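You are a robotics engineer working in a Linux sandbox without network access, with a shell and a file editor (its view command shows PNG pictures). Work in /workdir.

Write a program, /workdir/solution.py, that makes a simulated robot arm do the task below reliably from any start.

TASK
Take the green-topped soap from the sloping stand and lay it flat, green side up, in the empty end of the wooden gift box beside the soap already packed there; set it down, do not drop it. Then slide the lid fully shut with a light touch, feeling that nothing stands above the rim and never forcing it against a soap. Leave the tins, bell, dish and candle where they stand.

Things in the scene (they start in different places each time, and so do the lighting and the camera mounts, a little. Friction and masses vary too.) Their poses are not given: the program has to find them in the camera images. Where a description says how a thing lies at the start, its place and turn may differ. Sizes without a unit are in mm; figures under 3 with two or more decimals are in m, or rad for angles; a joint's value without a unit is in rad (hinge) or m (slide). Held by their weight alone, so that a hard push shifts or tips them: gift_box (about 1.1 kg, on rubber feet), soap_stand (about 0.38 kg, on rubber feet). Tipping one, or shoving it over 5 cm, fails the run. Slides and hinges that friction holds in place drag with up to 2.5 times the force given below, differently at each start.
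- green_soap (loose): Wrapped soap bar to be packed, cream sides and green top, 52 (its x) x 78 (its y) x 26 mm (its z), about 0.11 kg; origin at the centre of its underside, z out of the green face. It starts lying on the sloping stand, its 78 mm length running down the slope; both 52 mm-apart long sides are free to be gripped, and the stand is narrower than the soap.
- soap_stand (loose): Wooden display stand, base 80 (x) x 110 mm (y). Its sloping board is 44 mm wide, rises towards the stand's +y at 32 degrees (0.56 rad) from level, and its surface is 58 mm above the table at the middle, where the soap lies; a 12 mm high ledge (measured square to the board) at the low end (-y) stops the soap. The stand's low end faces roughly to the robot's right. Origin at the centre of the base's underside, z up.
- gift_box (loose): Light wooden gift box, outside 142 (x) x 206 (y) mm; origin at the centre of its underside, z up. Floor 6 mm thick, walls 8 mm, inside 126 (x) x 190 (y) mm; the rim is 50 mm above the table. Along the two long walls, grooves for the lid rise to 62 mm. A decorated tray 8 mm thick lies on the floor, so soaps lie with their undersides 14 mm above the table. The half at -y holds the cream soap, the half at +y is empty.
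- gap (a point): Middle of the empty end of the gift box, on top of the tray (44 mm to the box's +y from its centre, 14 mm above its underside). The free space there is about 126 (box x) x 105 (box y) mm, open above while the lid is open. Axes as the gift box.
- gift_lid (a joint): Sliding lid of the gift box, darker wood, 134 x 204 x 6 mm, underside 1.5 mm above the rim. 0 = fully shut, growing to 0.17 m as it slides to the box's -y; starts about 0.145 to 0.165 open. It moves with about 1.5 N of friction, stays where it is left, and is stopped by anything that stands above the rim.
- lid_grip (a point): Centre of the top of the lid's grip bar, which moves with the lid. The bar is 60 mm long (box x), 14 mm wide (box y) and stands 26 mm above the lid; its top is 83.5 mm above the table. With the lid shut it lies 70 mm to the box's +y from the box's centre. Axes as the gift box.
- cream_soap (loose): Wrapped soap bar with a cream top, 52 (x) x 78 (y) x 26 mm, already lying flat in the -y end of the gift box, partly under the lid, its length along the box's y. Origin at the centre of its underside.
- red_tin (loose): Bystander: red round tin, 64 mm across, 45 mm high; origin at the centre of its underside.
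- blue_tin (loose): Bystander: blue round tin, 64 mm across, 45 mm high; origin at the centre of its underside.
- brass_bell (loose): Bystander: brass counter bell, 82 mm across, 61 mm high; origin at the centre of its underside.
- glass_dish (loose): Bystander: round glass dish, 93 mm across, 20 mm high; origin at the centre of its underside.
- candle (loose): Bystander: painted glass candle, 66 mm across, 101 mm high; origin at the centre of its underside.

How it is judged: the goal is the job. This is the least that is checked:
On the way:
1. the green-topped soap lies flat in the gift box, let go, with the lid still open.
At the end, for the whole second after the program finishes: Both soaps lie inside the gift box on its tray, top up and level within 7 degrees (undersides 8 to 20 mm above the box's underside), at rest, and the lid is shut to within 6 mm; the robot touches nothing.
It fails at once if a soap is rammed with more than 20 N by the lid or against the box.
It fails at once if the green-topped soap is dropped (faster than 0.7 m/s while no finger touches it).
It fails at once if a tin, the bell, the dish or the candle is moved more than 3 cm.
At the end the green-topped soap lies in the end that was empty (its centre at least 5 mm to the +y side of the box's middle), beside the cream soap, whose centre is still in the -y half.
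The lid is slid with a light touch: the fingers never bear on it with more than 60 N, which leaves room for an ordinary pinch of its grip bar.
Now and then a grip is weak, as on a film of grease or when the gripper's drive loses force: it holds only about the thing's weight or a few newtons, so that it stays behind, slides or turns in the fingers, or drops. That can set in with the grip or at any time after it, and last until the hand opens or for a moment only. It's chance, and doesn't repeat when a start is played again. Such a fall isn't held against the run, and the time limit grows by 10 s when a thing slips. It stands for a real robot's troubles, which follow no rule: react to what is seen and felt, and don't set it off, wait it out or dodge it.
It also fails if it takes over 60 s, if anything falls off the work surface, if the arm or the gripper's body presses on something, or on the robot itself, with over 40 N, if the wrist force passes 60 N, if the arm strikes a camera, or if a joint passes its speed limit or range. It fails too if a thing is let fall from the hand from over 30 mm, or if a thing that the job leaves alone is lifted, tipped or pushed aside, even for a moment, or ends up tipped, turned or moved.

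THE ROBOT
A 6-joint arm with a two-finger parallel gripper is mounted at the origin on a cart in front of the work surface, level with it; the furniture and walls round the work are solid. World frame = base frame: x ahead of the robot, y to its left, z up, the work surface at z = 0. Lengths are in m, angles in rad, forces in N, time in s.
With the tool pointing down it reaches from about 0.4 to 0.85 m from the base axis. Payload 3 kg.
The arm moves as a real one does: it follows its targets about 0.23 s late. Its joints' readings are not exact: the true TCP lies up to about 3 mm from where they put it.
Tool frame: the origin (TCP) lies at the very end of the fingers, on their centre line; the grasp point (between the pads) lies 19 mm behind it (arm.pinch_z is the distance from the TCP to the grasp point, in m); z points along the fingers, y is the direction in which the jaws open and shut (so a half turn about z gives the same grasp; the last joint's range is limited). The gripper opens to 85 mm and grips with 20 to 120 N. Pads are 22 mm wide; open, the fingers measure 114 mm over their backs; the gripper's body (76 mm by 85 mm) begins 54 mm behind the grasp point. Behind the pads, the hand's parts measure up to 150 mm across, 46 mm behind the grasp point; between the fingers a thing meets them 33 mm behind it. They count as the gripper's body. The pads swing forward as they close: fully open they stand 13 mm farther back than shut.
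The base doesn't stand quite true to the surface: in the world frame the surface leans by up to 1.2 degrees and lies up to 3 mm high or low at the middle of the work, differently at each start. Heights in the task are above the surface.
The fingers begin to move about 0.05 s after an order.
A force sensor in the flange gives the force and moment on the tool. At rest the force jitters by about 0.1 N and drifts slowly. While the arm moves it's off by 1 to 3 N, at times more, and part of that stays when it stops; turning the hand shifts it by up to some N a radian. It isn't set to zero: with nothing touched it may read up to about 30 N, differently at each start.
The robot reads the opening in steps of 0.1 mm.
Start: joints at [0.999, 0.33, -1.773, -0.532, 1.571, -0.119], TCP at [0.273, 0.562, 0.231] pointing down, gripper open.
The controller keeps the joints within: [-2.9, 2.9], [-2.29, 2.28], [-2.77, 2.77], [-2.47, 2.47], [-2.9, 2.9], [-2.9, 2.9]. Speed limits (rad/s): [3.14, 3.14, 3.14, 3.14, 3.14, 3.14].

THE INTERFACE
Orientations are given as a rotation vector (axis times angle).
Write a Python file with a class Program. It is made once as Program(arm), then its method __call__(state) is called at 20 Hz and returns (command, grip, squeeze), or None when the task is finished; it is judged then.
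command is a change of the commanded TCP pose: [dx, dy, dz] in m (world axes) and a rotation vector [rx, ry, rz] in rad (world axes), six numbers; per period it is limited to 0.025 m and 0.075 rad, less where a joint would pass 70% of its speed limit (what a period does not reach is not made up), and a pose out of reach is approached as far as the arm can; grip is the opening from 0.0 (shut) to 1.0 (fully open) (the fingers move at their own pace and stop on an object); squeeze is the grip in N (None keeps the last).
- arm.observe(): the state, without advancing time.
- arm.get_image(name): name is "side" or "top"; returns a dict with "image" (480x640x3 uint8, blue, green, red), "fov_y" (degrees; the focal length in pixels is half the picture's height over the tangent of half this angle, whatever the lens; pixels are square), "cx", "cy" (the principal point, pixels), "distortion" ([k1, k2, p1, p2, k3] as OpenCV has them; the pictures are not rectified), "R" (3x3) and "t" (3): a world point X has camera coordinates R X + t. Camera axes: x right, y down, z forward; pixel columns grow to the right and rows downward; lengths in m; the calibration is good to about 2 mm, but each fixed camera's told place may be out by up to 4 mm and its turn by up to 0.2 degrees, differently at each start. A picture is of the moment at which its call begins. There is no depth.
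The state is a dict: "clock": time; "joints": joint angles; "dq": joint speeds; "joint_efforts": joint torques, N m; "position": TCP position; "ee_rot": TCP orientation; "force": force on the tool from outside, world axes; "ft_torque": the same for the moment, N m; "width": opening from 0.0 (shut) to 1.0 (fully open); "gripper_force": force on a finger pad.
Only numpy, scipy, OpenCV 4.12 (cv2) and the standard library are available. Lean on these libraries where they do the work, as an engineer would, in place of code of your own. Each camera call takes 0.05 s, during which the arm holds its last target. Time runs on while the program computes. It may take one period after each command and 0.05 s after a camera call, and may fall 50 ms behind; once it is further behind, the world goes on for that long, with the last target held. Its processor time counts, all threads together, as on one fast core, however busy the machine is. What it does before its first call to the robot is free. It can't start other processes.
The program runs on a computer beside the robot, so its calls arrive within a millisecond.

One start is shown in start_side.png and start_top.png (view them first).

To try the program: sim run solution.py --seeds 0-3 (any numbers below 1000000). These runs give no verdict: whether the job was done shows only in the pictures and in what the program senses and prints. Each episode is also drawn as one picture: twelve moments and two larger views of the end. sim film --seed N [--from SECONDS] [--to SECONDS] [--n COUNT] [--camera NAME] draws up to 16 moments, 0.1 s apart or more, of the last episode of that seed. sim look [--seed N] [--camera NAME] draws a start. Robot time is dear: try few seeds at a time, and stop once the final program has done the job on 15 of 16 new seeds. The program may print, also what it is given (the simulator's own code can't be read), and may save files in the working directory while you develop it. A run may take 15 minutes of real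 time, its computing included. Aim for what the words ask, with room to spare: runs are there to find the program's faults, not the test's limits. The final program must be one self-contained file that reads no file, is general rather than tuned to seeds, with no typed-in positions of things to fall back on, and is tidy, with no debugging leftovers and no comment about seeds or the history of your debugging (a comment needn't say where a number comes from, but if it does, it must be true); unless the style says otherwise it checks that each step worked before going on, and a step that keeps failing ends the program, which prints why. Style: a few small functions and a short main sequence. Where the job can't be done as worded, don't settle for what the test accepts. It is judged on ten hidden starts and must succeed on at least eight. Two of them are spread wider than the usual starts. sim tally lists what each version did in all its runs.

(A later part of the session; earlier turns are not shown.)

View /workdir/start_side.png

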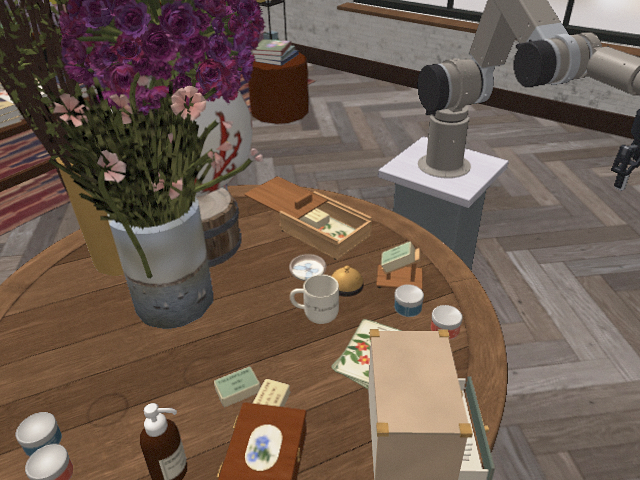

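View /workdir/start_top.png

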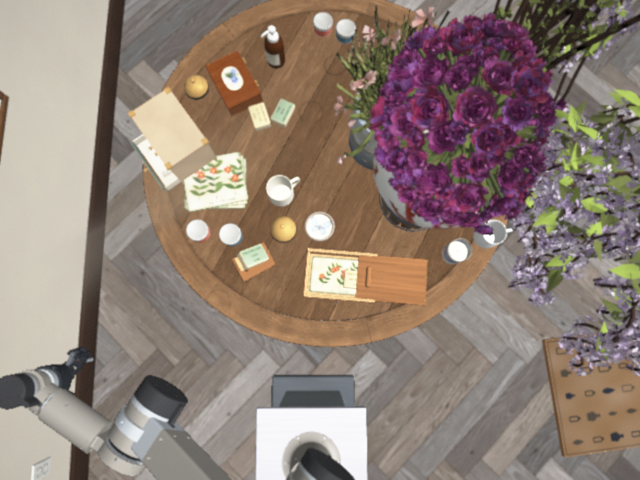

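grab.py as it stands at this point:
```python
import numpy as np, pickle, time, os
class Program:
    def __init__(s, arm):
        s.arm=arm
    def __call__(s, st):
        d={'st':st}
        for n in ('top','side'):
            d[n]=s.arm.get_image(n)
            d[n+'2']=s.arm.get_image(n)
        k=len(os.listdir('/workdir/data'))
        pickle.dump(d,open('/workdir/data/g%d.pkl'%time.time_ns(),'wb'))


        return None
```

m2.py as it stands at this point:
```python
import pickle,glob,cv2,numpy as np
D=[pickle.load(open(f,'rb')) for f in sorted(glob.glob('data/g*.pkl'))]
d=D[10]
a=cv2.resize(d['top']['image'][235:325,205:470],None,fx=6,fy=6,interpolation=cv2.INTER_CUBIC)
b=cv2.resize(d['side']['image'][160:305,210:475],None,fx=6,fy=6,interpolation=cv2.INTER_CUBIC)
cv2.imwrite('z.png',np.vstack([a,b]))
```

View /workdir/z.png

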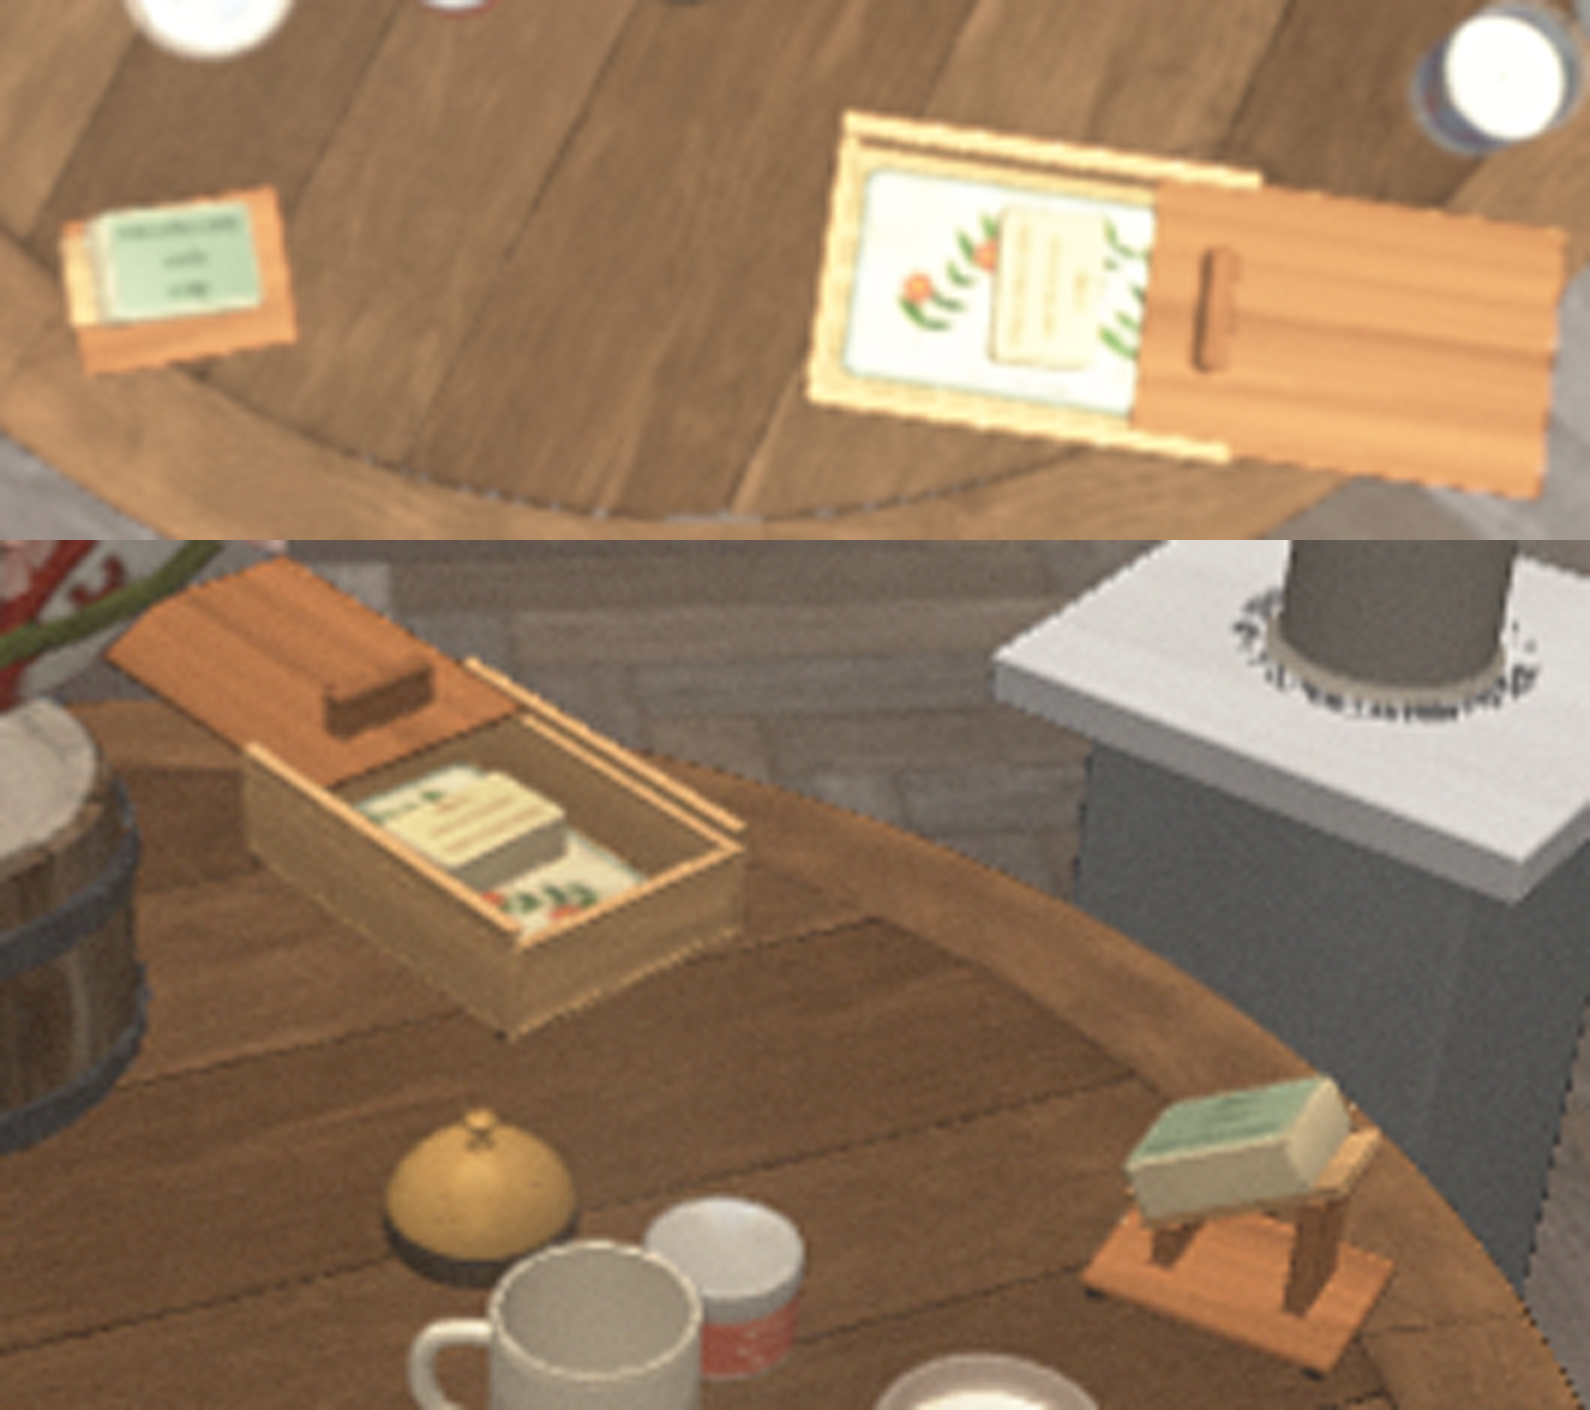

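```bash
cd /workdir; mkdir -p looks; time (for s in $(seq 16 111); do sim look --seed $s --camera top >/dev/null; mv pics/look_$s*.png looks/$s.png; done); cat > m3.py <<'E'
import cv2,numpy as np
for k,s0 in enumerate((16,64)):
    T=[]
    for s in range(s0,s0+48):
        a=cv2.resize(cv2.imread(f'looks/{s}.png')[190:350,180:490],None,fx=1.05,fy=1.05,interpolation=cv2.INTER_CUBIC)
        cv2.putText(a,str(s),(3,160),0,.6,(0,255,255),2);T.append(a)
    cv2.imwrite(f'l{k}.png',np.vstack([np.hstack(T[i:i+6]) for i in range(0,48,6)]))
E
python3 m3.py
```

View /workdir/l0.png

View /workdir/l1.png

```text
mv: cannot stat 'pics/look_16*.png': No such file or directory
mv: cannot stat 'pics/look_17*.png': No such file or directory
mv: cannot stat 'pics/look_18*.png': No such file or directory
mv: cannot stat 'pics/look_19*.png': No such file or directory
mv: cannot stat 'pics/look_20*.png': No such file or directory
mv: cannot stat 'pics/look_21*.png': No such file or directory
mv: cannot stat 'pics/look_22*.png': No such file or directory
mv: cannot stat 'pics/look_23*.png': No such file or directory
mv: cannot stat 'pics/look_24*.png': No such file or directory
mv: cannot stat 'pics/look_25*.png': No such file or directory
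mv: cannot stat 'pics/look_26*.png': No such file or directory
mv: cannot stat 'pics/look_27*.png': No such file or directory
mv: cannot stat 'pics/look_28*.png': No such file or directory
mv: cannot stat 'pics/look_29*.png': No such file or directory
mv: cannot stat 'pics/look_30*.png': No such file or directory
mv: cannot stat 'pics/look_31*.png': No such file or directory
mv: cannot stat 'pics/look_32*.png': No such file or directory
mv: cannot stat 'pics/look_33*.png': No such file or directory
mv: cannot stat 'pics/look_34*.png': No such file or directory
mv: cannot stat 'pics/look_35*.png': No such file or directory
mv: cannot stat 'pics/look_36*.png': No such file or directory
mv: cannot stat 'pics/look_37*.png': No such file or directory
mv: cannot stat 'pics/look_38*.png': No such file or directory
mv: cannot stat 'pics/look_39*.png': No such file or directory
mv: cannot stat 'pics/look_40*.png': No such file or directory
mv: cannot stat 'pics/look_41*.png': No such file or directory
mv: cannot stat 'pics/look_42*.png': No such file or directory
mv: cannot stat 'pics/look_43*.png': No such file or directory
mv: cannot stat 'pics/look_44*.png': No such file or directory
mv: cannot stat 'pics/look_45*.png': No such file or directory
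mv: cannot stat 'pics/look_46*.png': No such file or directory
mv: cannot stat 'pics/look_47*.png': No such file or directory
mv: cannot stat 'pics/look_48*.png': No such file or directory
mv: cannot stat 'pics/look_49*.png': No such file or directory
mv: cannot stat 'pics/look_50*.png': No such file or directory
mv: cannot stat 'pics/look_51*.png': No such file or directory
mv: cannot stat 'pics/look_52*.png': No such file or directory
mv: cannot stat 'pics/look_53*.png': No such file or directory
mv: cannot stat 'pics/look_54*.png': No such file or directory
mv: cannot stat 'pics/look_55*.png': No such file or directory
mv: cannot stat 'pics/look_56*.png': No such file or directory
mv: cannot stat 'pics/look_57*.png': No such file or directory
mv: cannot stat 'pics/look_58*.png': No such file or directory
mv: cannot stat 'pics/look_59*.png': No such file or directory
mv: cannot stat 'pics/look_60*.png': No such file or directory
mv: cannot stat 'pics/look_61*.png': No such file or directory
mv: cannot stat 'pics/look_62*.png': No such file or directory
mv: cannot stat 'pics/look_63*.png': No such file or directory
mv: cannot stat 'pics/look_64*.png': No such file or directory
mv: cannot stat 'pics/look_65*.png': No such file or directory
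mv: cannot stat 'pics/look_66*.png': No such file or directory
mv: cannot stat 'pics/look_67*.png': No such file or directory
mv: cannot stat 'pics/look_68*.png': No such file or directory
mv: cannot stat 'pics/look_69*.png': No such file or directory
mv: cannot stat 'pics/look_70*.png': No such file or directory
mv: cannot stat 'pics/look_71*.png': No such file or directory
mv: cannot stat 'pics/look_72*.png': No such file or directory
mv: cannot stat 'pics/look_73*.png': No such file or directory
mv: cannot stat 'pics/look_74*.png': No such file or directory
mv: cannot stat 'pics/look_75*.png': No such file or directory
mv: cannot stat 'pics/look_76*.png': No such file or directory
mv: cannot stat 'pics/look_77*.png': No such file or directory
mv: cannot stat 'pics/look_78*.png': No such file or directory
mv: cannot stat 'pics/look_79*.png': No such file or directory
mv: cannot stat 'pics/look_80*.png': No such file or directory
mv: cannot stat 'pics/look_81*.png': No such file or directory
mv: cannot stat 'pics/look_82*.png': No such file or directory
mv: cannot stat 'pics/look_83*.png': No such file or directory
mv: cannot stat 'pics/look_84*.png': No such file or directory
mv: cannot stat 'pics/look_85*.png': No such file or directory
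mv: cannot stat 'pics/look_86*.png': No such file or directory
mv: cannot stat 'pics/look_87*.png': No such file or directory
mv: cannot stat 'pics/look_88*.png': No such file or directory
mv: cannot stat 'pics/look_89*.png': No such file or directory
mv: cannot stat 'pics/look_90*.png': No such file or directory
mv: cannot stat 'pics/look_91*.png': No such file or directory
mv: cannot stat 'pics/look_92*.png': No such file or directory
mv: cannot stat 'pics/look_93*.png': No such file or directory
mv: cannot stat 'pics/look_94*.png': No such file or directory
mv: cannot stat 'pics/look_95*.png': No such file or directory
mv: cannot stat 'pics/look_96*.png': No such file or directory
mv: cannot stat 'pics/look_97*.png': No such file or directory
mv: cannot stat 'pics/look_98*.png': No such file or directory
mv: cannot stat 'pics/look_99*.png': No such file or directory
mv: cannot stat 'pics/look_100*.png': No such file or directory
mv: cannot stat 'pics/look_101*.png': No such file or directory
mv: cannot stat 'pics/look_102*.png': No such file or directory
mv: cannot stat 'pics/look_103*.png': No such file or directory
mv: cannot stat 'pics/look_104*.png': No such file or directory
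mv: cannot stat 'pics/look_105*.png': No such file or directory
mv: cannot stat 'pics/look_106*.png': No such file or directory
mv: cannot stat 'pics/look_107*.png': No such file or directory
mv: cannot stat 'pics/look_108*.png': No such file or directory
mv: cannot stat 'pics/look_109*.png': No such file or directory
mv: cannot stat 'pics/look_110*.png': No such file or directory
mv: cannot stat 'pics/look_111*.png': No such file or directory

real	7m14.985s
user	0m3.391s
sys	0m0.904s
[ WARN:0@0.011] global loadsave.cpp:275 findDecoder imread_('looks/16.png'): can't open/read file: check file path/integrity
Traceback (most recent call last):
  File "/workdir/m3.py", line 5, in <module>
    a=cv2.resize(cv2.imread(f'looks/{s}.png')[190:350,180:490],None,fx=1.05,fy=1.05,interpolation=cv2.INTER_CUBIC)
                 ~~~~~~~~~~~~~~~~~~~~~~~~~~~~^^^^^^^^^^^^^^^^^
TypeError: 'NoneType' object is not subscriptable
```

```text
The path /workdir/l0.png does not exist. Please provide a valid path.
```

```text
The path /workdir/l1.png does not exist. Please provide a valid path.
```

```bash
cd /workdir; ls pics | head -5; ls pics | wc -l;  for s in $(seq 16 111); do mv pics/look*_$s.png looks/$s.png; done 2>&1 | head -3; python3 m3.py
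```

```text
look_1.png
look_10.png
look_11.png
look_12.png
look_13.png
97
mv: cannot stat 'pics/look*_98.png': No such file or directory
mv: cannot stat 'pics/look*_99.png': No such file or directory
mv: cannot stat 'pics/look*_100.png': No such file or directory
[ WARN:0@1.221] global loadsave.cpp:275 findDecoder imread_('looks/98.png'): can't open/read file: check file path/integrity
Traceback (most recent call last):
  File "/workdir/m3.py", line 5, in <module>
    a=cv2.resize(cv2.imread(f'looks/{s}.png')[190:350,180:490],None,fx=1.05,fy=1.05,interpolation=cv2.INTER_CUBIC)
                 ~~~~~~~~~~~~~~~~~~~~~~~~~~~~^^^^^^^^^^^^^^^^^
TypeError: 'NoneType' object is not subscriptable
```

```bash
cd /workdir; mkdir l2; for k in $(seq 16 97); do mv looks/$k.png l2/$((k+14)).png; done; for k in $(seq 2 15); do mv pics/look_$k.png l2/$((k+14)).png; done; rmdir looks; mv l2 looks; python3 m3.py
```

View /workdir/l0.png

View /workdir/l1.png

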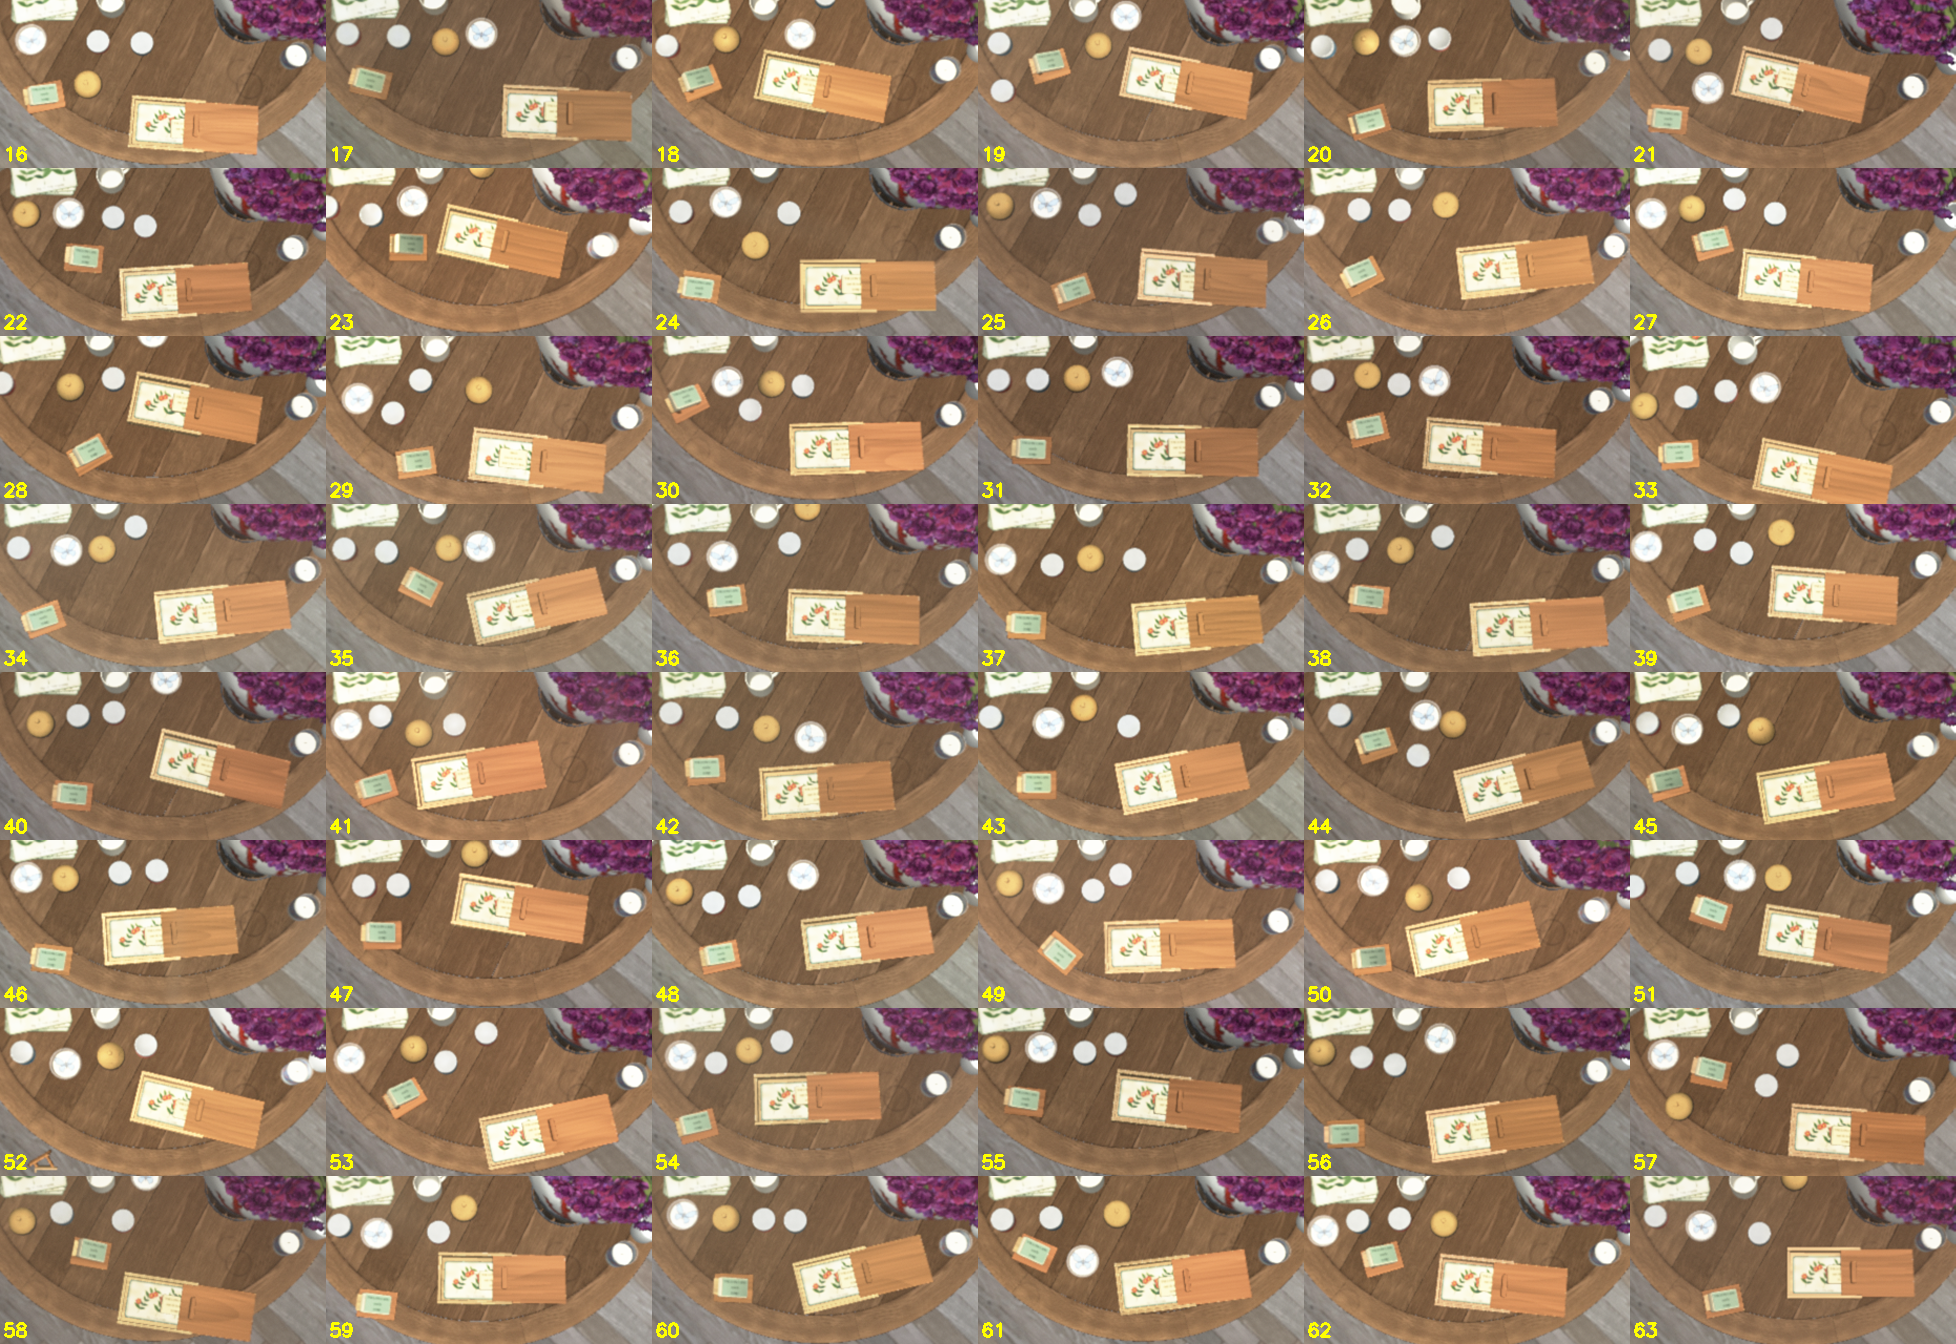

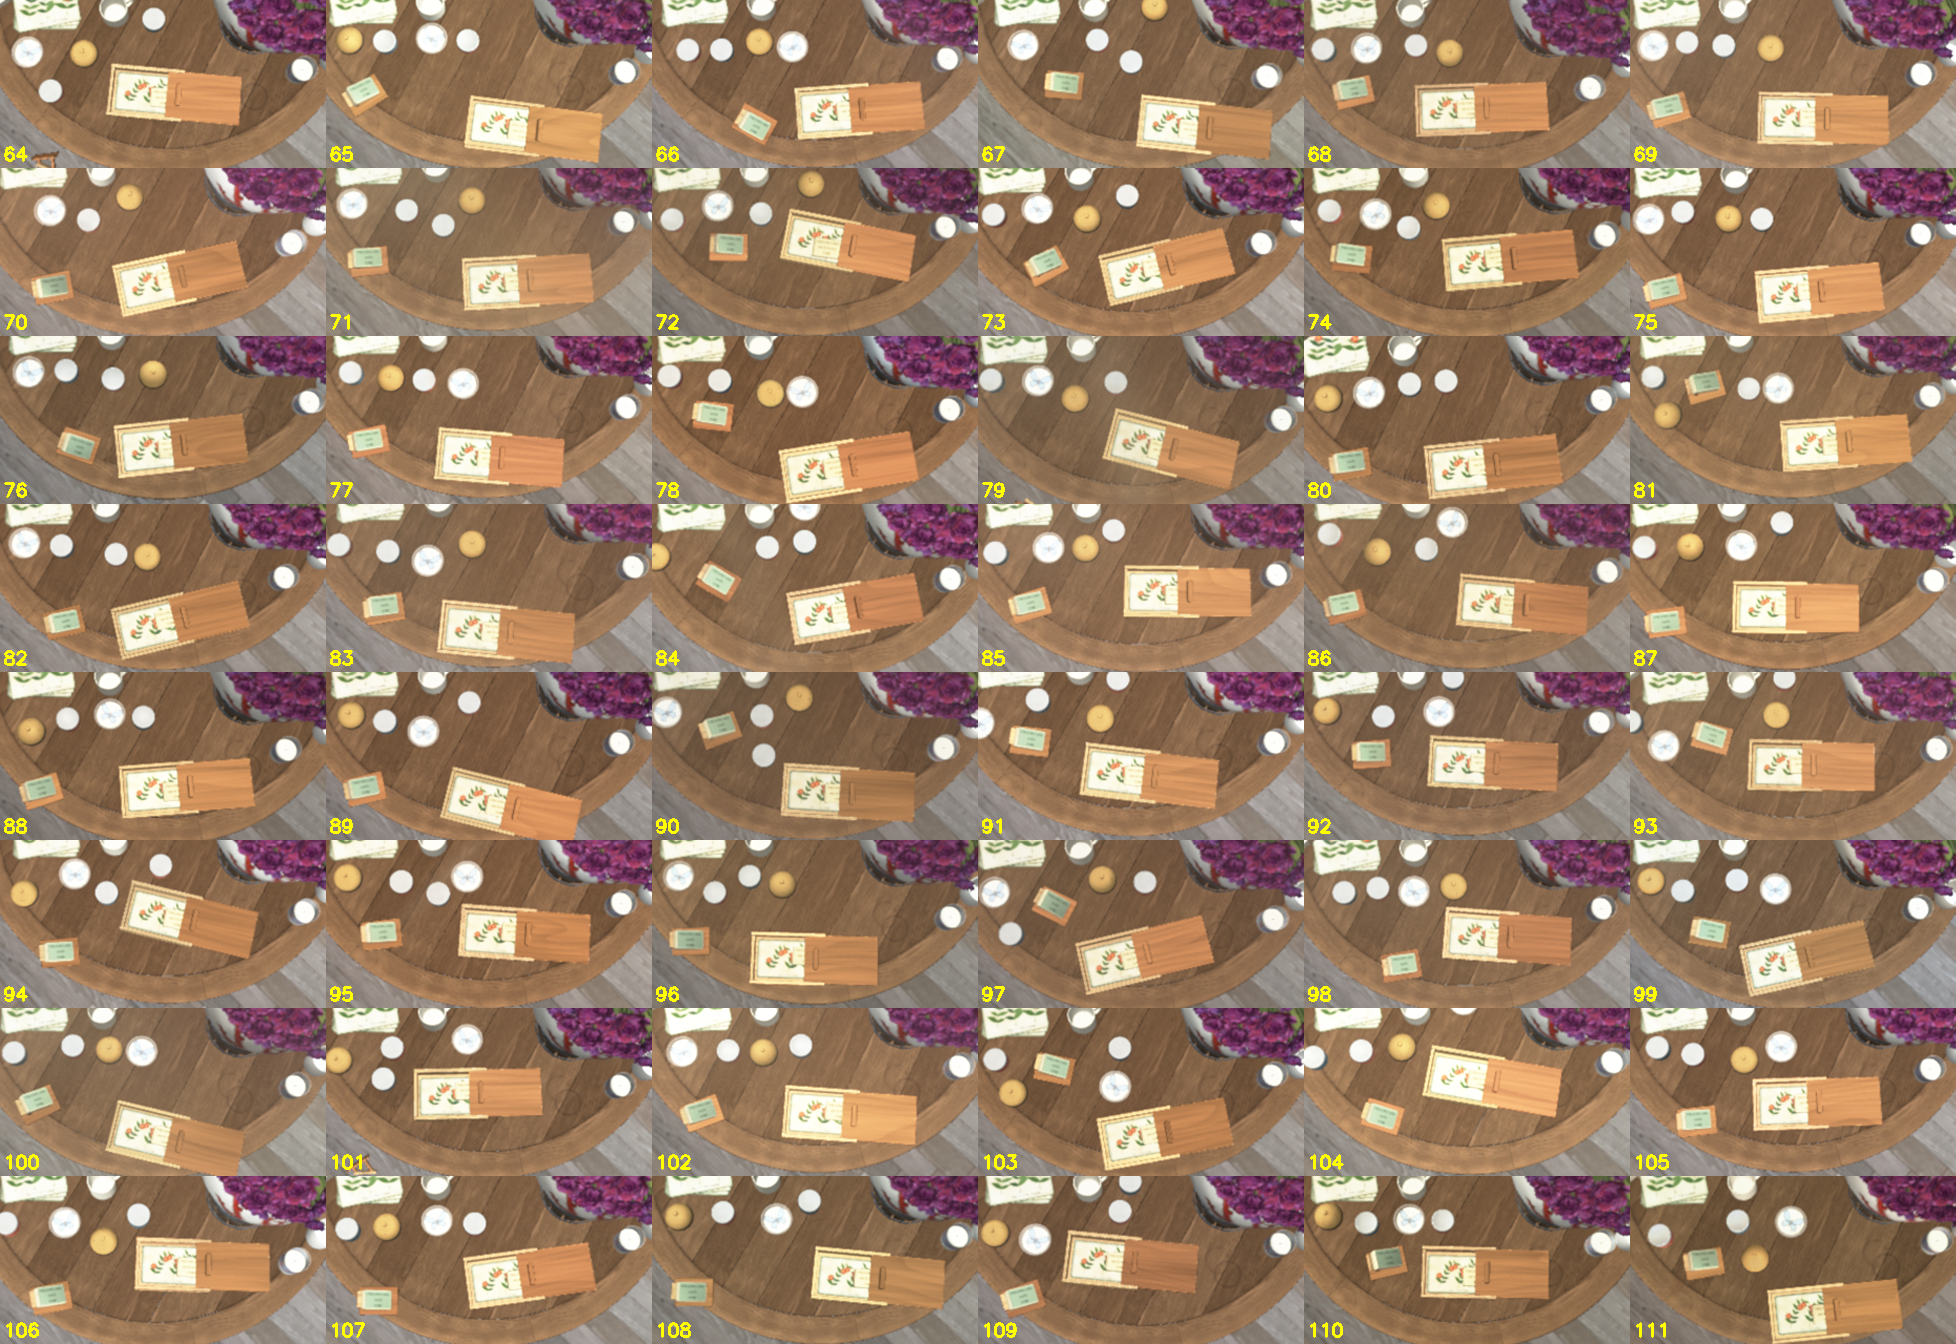

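```bash
cd /workdir; cat > m4.py <<'E'
import cv2,numpy as np
T=[]
for s in range(16,112):
    im=cv2.imread(f'looks/{s}.png')
    g=im.astype(np.float32).sum(2); g[:215]=0; g[350:]=0; g[:,:280]=0; g[:,420:]=0
    g=cv2.blur(g,(45,45)); y,x=np.unravel_index(g.argmax(),g.shape)
    a=cv2.resize(im[y-30:y+30,x-30:x+36],None,fx=2.45,fy=2.45,interpolation=cv2.INTER_CUBIC)
    a=(255*(a/255.)**2.2).astype(np.uint8)
    cv2.putText(a,str(s),(3,140),0,.5,(0,255,255),2);T.append(a)
cv2.imwrite(f'l0.png',np.vstack([np.hstack(T[i:i+12]) for i in range(0,96,12)]))
E
python3 m4.py
```

View /workdir/l0.png

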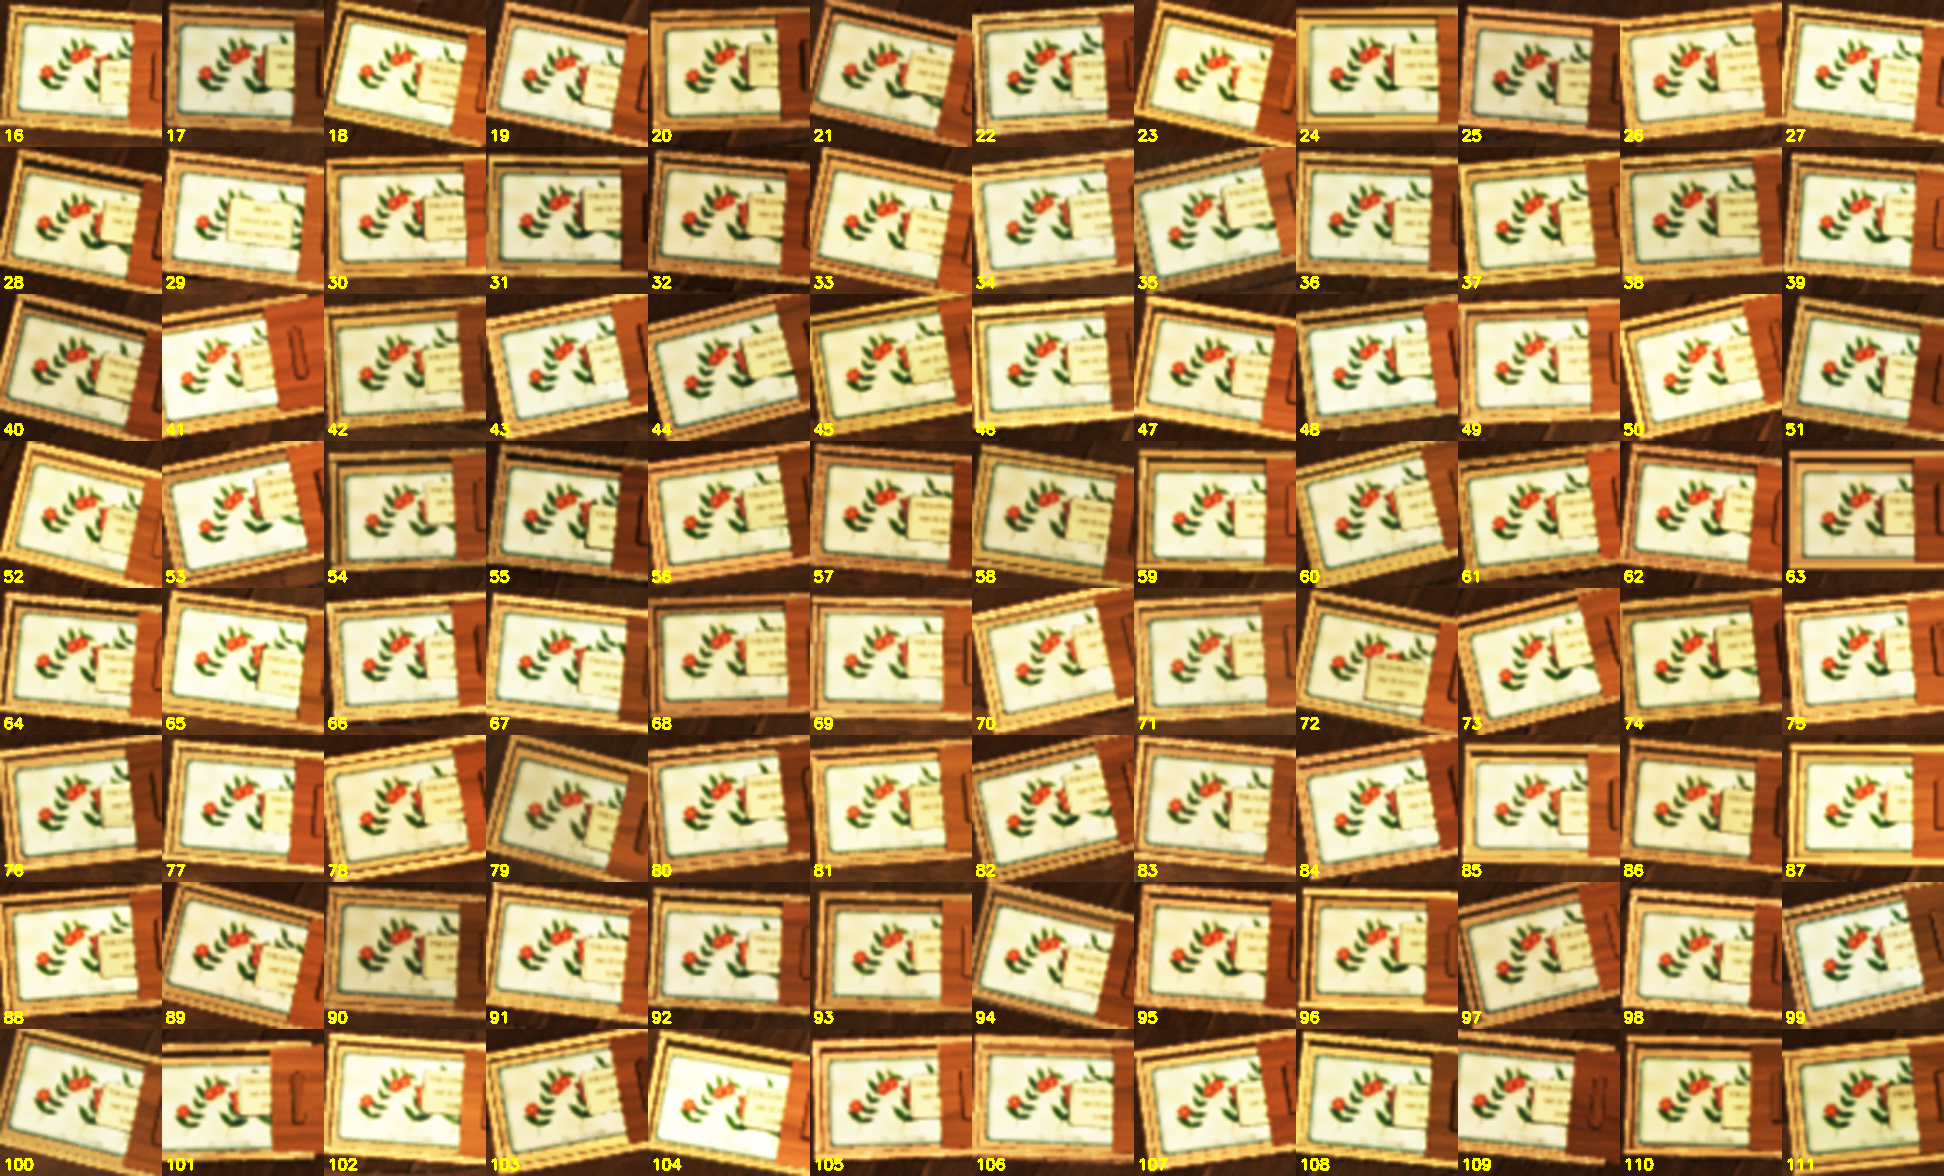

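```bash
cd /workdir; sim run grab.py --seeds 29-29 | tail -1;  sim run grab.py --seeds 72-72 | tail -1; sim run grab.py --seeds 110-110 | tail -1; sim run grab.py --seeds 52-52 | tail -3
cat > vis.py <<'E'
import cv2
import numpy as np
from scipy.optimize import differential_evolution
from scipy.spatial.transform import Rotation

cv2.setNumThreads(1)

def frame(position=(0,0,0), yaw=0.0, pitch=0.0, roll=0.0):
    """4x4 pose(s): turn about z by yaw, then about the new x by pitch, then the new y by roll."""
    *position, yaw, pitch, roll = np.broadcast_arrays(*position, yaw, pitch, roll)
    pose = np.tile(np.eye(4), yaw.shape + (1, 1))
    pose[..., :3, :3] = Rotation.from_euler("ZXY", np.stack([yaw, pitch, roll], -1)).as_matrix()
    pose[..., :3, 3] = np.stack(position, -1)
    return pose

class View:
    def __init__(self, shots, shift=np.zeros(3)):
        shot = shots[0]
        image = np.mean([s["image"] for s in shots], axis=0, dtype=np.float32)
        focal = image.shape[0] / 2 / np.tan(np.radians(shot["fov_y"]) / 2)
        K = np.array([[focal, 0, shot["cx"]], [0, focal, shot["cy"]], [0, 0, 1]])
        self.image = cv2.undistort(image, K, np.asarray(shot["distortion"]))
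        self.KR = K @ shot["R"]
        self.eye = -shot["R"].T @ shot["t"] + shift

    def matrix(self, pose):
        return self.KR @ (pose[..., :3, :] - np.c_[np.zeros((3, 3)), self.eye])

    def project(self, pose, points):
        m = self.matrix(pose)
        p = points @ np.swapaxes(m[..., :3], -1, -2) + m[..., None, :, 3]
        return (p[..., :2] / p[..., 2:]).astype(np.float32)

    def plan(self, pose, low, high, step, image=None):
        """The picture as it falls on the pose's xy plane: columns along x, rows along y."""
        grid = np.array([[step, 0, low[0]], [0, step, low[1]], [0, 0, 0], [0, 0, 1]])
        size = np.round((np.subtract(high, low)) / step).astype(int)
        return cv2.warpPerspective(self.image if image is None else image, self.matrix(pose) @ grid, size,
                                   flags=cv2.INTER_LINEAR | cv2.WARP_INVERSE_MAP)

def sample(image, pixels):
    flat = np.ascontiguousarray(pixels.reshape(len(pixels), -1, 2), np.float32)
    return cv2.remap(image, flat, None, cv2.INTER_LINEAR).reshape(pixels.shape[:-1] + image.shape[2:])

def along(edges, count=8):
    edges = np.asarray(edges, float)
    share = np.linspace(0.08, 0.92, count)[:, None]
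    return (edges[:, :1] * (1 - share) + edges[:, 1:] * share)

def edge_contrast(view, poses, edges, window=None):
    """How strongly the colour changes across each edge, for each pose."""
    points = along(edges)
    pixels = view.project(poses, points.reshape(-1, 3)).reshape(len(poses), *points.shape[:2], 2)
    run = pixels[:, :, -1:] - pixels[:, :, :1]
    across = 0.8 * run[..., ::-1] * np.float32([1, -1]) / (np.linalg.norm(run, axis=-1, keepdims=True) + 1e-6)
    a, b = sample(view.image, pixels + across), sample(view.image, pixels - across)
    step = (a - b) / (a + b + 30).mean(-1, keepdims=True)
    if window is not None:
        step = step * sample(window, pixels)[..., None]
    return np.sqrt(np.linalg.norm(step.mean(2), axis=-1))

def search(score, centre, spread, rounds=40, size=12):
    centre, spread = np.asarray(centre, float), np.asarray(spread, float)
    found = differential_evolution(lambda p: -score(*p), np.c_[centre - spread, centre + spread], popsize=size,
                                   maxiter=rounds, tol=0, vectorized=True, updating="deferred", polish=False, seed=0)
    return found.x, -found.fun

def rough_box(top):
    step = 0.004
    template = np.empty((44, 76, 3), np.float32).transpose(1,0,2).copy()
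    low = np.array([-0.088, -0.180])
    def paint(x, y0, y1, colour):
        a, b = (np.round((np.array(c) - low) / step).astype(int) for c in ((-x, y0), (x, y1)))
        cv2.rectangle(template, a, b, colour, -1)
    template[:] = (70, 95, 130)
    paint(0.070, -0.103, 0.103, (150, 205, 240))
    paint(0.055, -0.09, 0.088, (225, 245, 245))
    paint(0.066, -0.2, -0.053, (85, 140, 205))
    best = []
    for yaw in np.radians(np.arange(-60, 61, 4)):
        plane = frame((0.55, 0, 0.05), yaw)
        match = cv2.matchTemplate(top.plan(plane, (-0.4, -0.5), (0.4, 0.5), step), template, cv2.TM_CCOEFF_NORMED)
        _, quality, _, at = cv2.minMaxLoc(match)
        x, y = (plane @ [*(np.array(at) * step + (-0.4, -0.5) - low), 0, 1])[:2]
        best.append((quality, x, y, yaw))
    return max(best)

def mirrored(edges):
    edges = np.array(edges) / 1000
    return np.concatenate([edges, edges * [-1, 1, 1]])
BOX_EDGES = mirrored([[(71, -103, 62), (71, 0, 62)], [(71, 0, 62), (71, 103, 62)], [(0, 103, 50), (71, 103, 50)]])
LID_EDGES = mirrored([[(0, 102, 57.5), (63, 102, 57.5)], [(0, -102, 57.5), (67, -102, 57.5)], [(67, -102, 57.5), (67, 30, 57.5)]])
E
cat > t1.py <<'E'
import pickle,glob,time
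from vis import *
D=[pickle.load(open(f,'rb')) for f in sorted(glob.glob('data/g*.pkl'))]
acc={}; T=[]
for d in D:
    top,side=[View([d[n],d[n+'2']]) for n in('top','side')]
    t=time.time(); q,x,y,yaw=rough_box(top); t1=time.time()
    def sc(v):
        return lambda x,y,yaw,o: edge_contrast(v,frame((x,y,0),yaw),BOX_EDGES).sum(1)+edge_contrast(v,frame((x,y,0),yaw)@frame((0,-o,0)),LID_EDGES).sum(1)
    p,s=search(sc(top),(x,y,yaw,.155),(.007,.007,.06,.025))
    p2,s2=search(sc(side),p,(.02,.02,.02,.005))
    print(np.round([q,x,y,yaw],3),p.round(4),round(s,2),((p2-p)*1000).round(1),round(s2,2),round(t1-t,2),round(time.time()-t1,2))
    for n,v,pp in(('top',top,p),('side',side,p2)):
      for z in (.014,.05,.062):
        acc.setdefault((n,z),[]).append(v.plan(frame((pp[0],pp[1],z),pp[2]),(-.1,-.13),(.1,.13),.0004))
R=[]
for k,a in acc.items():
    m=np.mean(a,0).astype(np.uint8)
    for x in(-71,-63,63,71): cv2.line(m,(int((x+100)*2.5),0),(int((x+100)*2.5),649),(255,0,0))
    for y in(-103,-95,0,95,103): cv2.line(m,(0,int((y+130)*2.5)),(499,int((y+130)*2.5)),(255,0,0))
    R.append(m)
cv2.imwrite('z.png',np.vstack([np.hstack(R[:3]),np.hstack(R[3:])]))
E
python3 t1.py
```

View /workdir/z.png

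```text
1 run
1 run
1 run
seed 52: ran (1.5 s)
  peaks (forces smoothed over 0.04 s; joint_speed as a share of its limit): {'wrist_N': 0.04, 'joint_speed': 0.0}
1 run
[ 0.862  0.551 -0.188 -0.209] [ 0.5508 -0.1845 -0.2445  0.1634] 6.17 [-3.   2.6 11.9 -5. ] 6.48 0.29 0.16
[ 0.873  0.508 -0.081 -0.209] [ 0.5092 -0.0766 -0.1761  0.1633] 6.56 [-0.7 -6.1 -1.7  2.4] 6.46 0.27 0.14
[ 0.888  0.512 -0.196 -0.209] [ 0.512  -0.1907 -0.2044  0.1543] 6.32 [16.5 10.1 19.2 -5. ] 5.56 0.26 0.13
[0.909 0.497 0.008 0.07 ] [0.4951 0.0094 0.0419 0.1544] 6.49 [ 3.2  6.4  0.2 -2.7] 7.21 0.28 0.15
[ 0.889  0.441 -0.087 -0.209] [ 0.4405 -0.0851 -0.2126  0.1548] 6.18 [ -0.8 -11.6  -2.2   2.8] 6.65 0.31 0.19
[ 0.88   0.543 -0.104 -0.07 ] [ 0.5414 -0.0989 -0.1097  0.1543] 6.63 [ 5.4  1.6 19.7 -5. ] 7.05 0.36 0.19
[ 0.855  0.561 -0.009 -0.07 ] [ 0.5596 -0.0065 -0.0611  0.1471] 6.48 [-0.5  3.7 -1.5 -0.7] 7.3 0.31 0.18
[ 0.89   0.534 -0.115 -0.14 ] [ 0.5329 -0.1145 -0.1375  0.1511] 6.43 [ 3.   2.8 17.3 -5. ] 6.98 0.32 0.16
[ 0.903  0.488 -0.077  0.14 ] [ 0.4874 -0.0759  0.1424  0.1507] 6.69 [-1.6 -0.3  1.3 -0.2] 6.49 0.32 0.16
[ 0.876  0.466 -0.181  0.14 ] [ 0.4647 -0.1813  0.1379  0.1465] 6.09 [-1.4 -1.9  3.4 -4.6] 6.28 0.31 0.16
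[ 0.879  0.51  -0.208 -0.209] [ 0.5121 -0.203  -0.1785  0.1564] 5.93 [-1.4 -0.6 11.3 -0.2] 6.1 0.33 0.17
[ 0.866  0.566 -0.138 -0.209] [ 0.5669 -0.1322 -0.2347  0.1594] 6.7 [14.3  0.2  1.  -3.3] 5.56 0.33 0.17
[ 0.871  0.495 -0.02  -0.14 ] [ 0.4943 -0.0208 -0.1603  0.1481] 6.38 [ 3.7 -3.6 -7.1  0.6] 6.95 0.31 0.16
[ 0.908  0.486 -0.083  0.209] [ 0.485  -0.08    0.1829  0.1594] 6.49 [ 7.8 -6.  -6.6 -1.8] 6.78 0.32 0.16
[ 0.856  0.554  0.056 -0.14 ] [ 0.5538  0.0564 -0.1195  0.1485] 6.33 [-16.   -7.6   5.7   0.5] 6.54 0.31 0.17
[ 0.871  0.555 -0.132 -0.209] [ 0.5557 -0.1277 -0.2293  0.1557] 6.17 [ 7.4  6.4 15.4 -5. ] 7.04 0.31 0.16
[ 0.878  0.469 -0.114 -0.14 ] [ 0.4701 -0.1087 -0.112   0.1652] 6.11 [  3.1   2.4 -19.9   3.3] 6.73 0.32 0.16
[ 0.866  0.594 -0.099 -0.209] [ 0.5949 -0.0956 -0.1902  0.1598] 6.48 [-1.2  1.5 -8.9  0.1] 7.42 0.31 0.16
[ 0.87   0.534 -0.048  0.   ] [ 0.5323 -0.0486  0.0009  0.1474] 6.76 [  3.3 -12.6   2.8  -5. ] 5.57 0.31 0.16
[ 0.889  0.529 -0.098 -0.209] [ 0.5286 -0.0961 -0.2455  0.1488] 6.6 [-2.3  9.8  1.5 -3.2] 6.15 0.31 0.16
```

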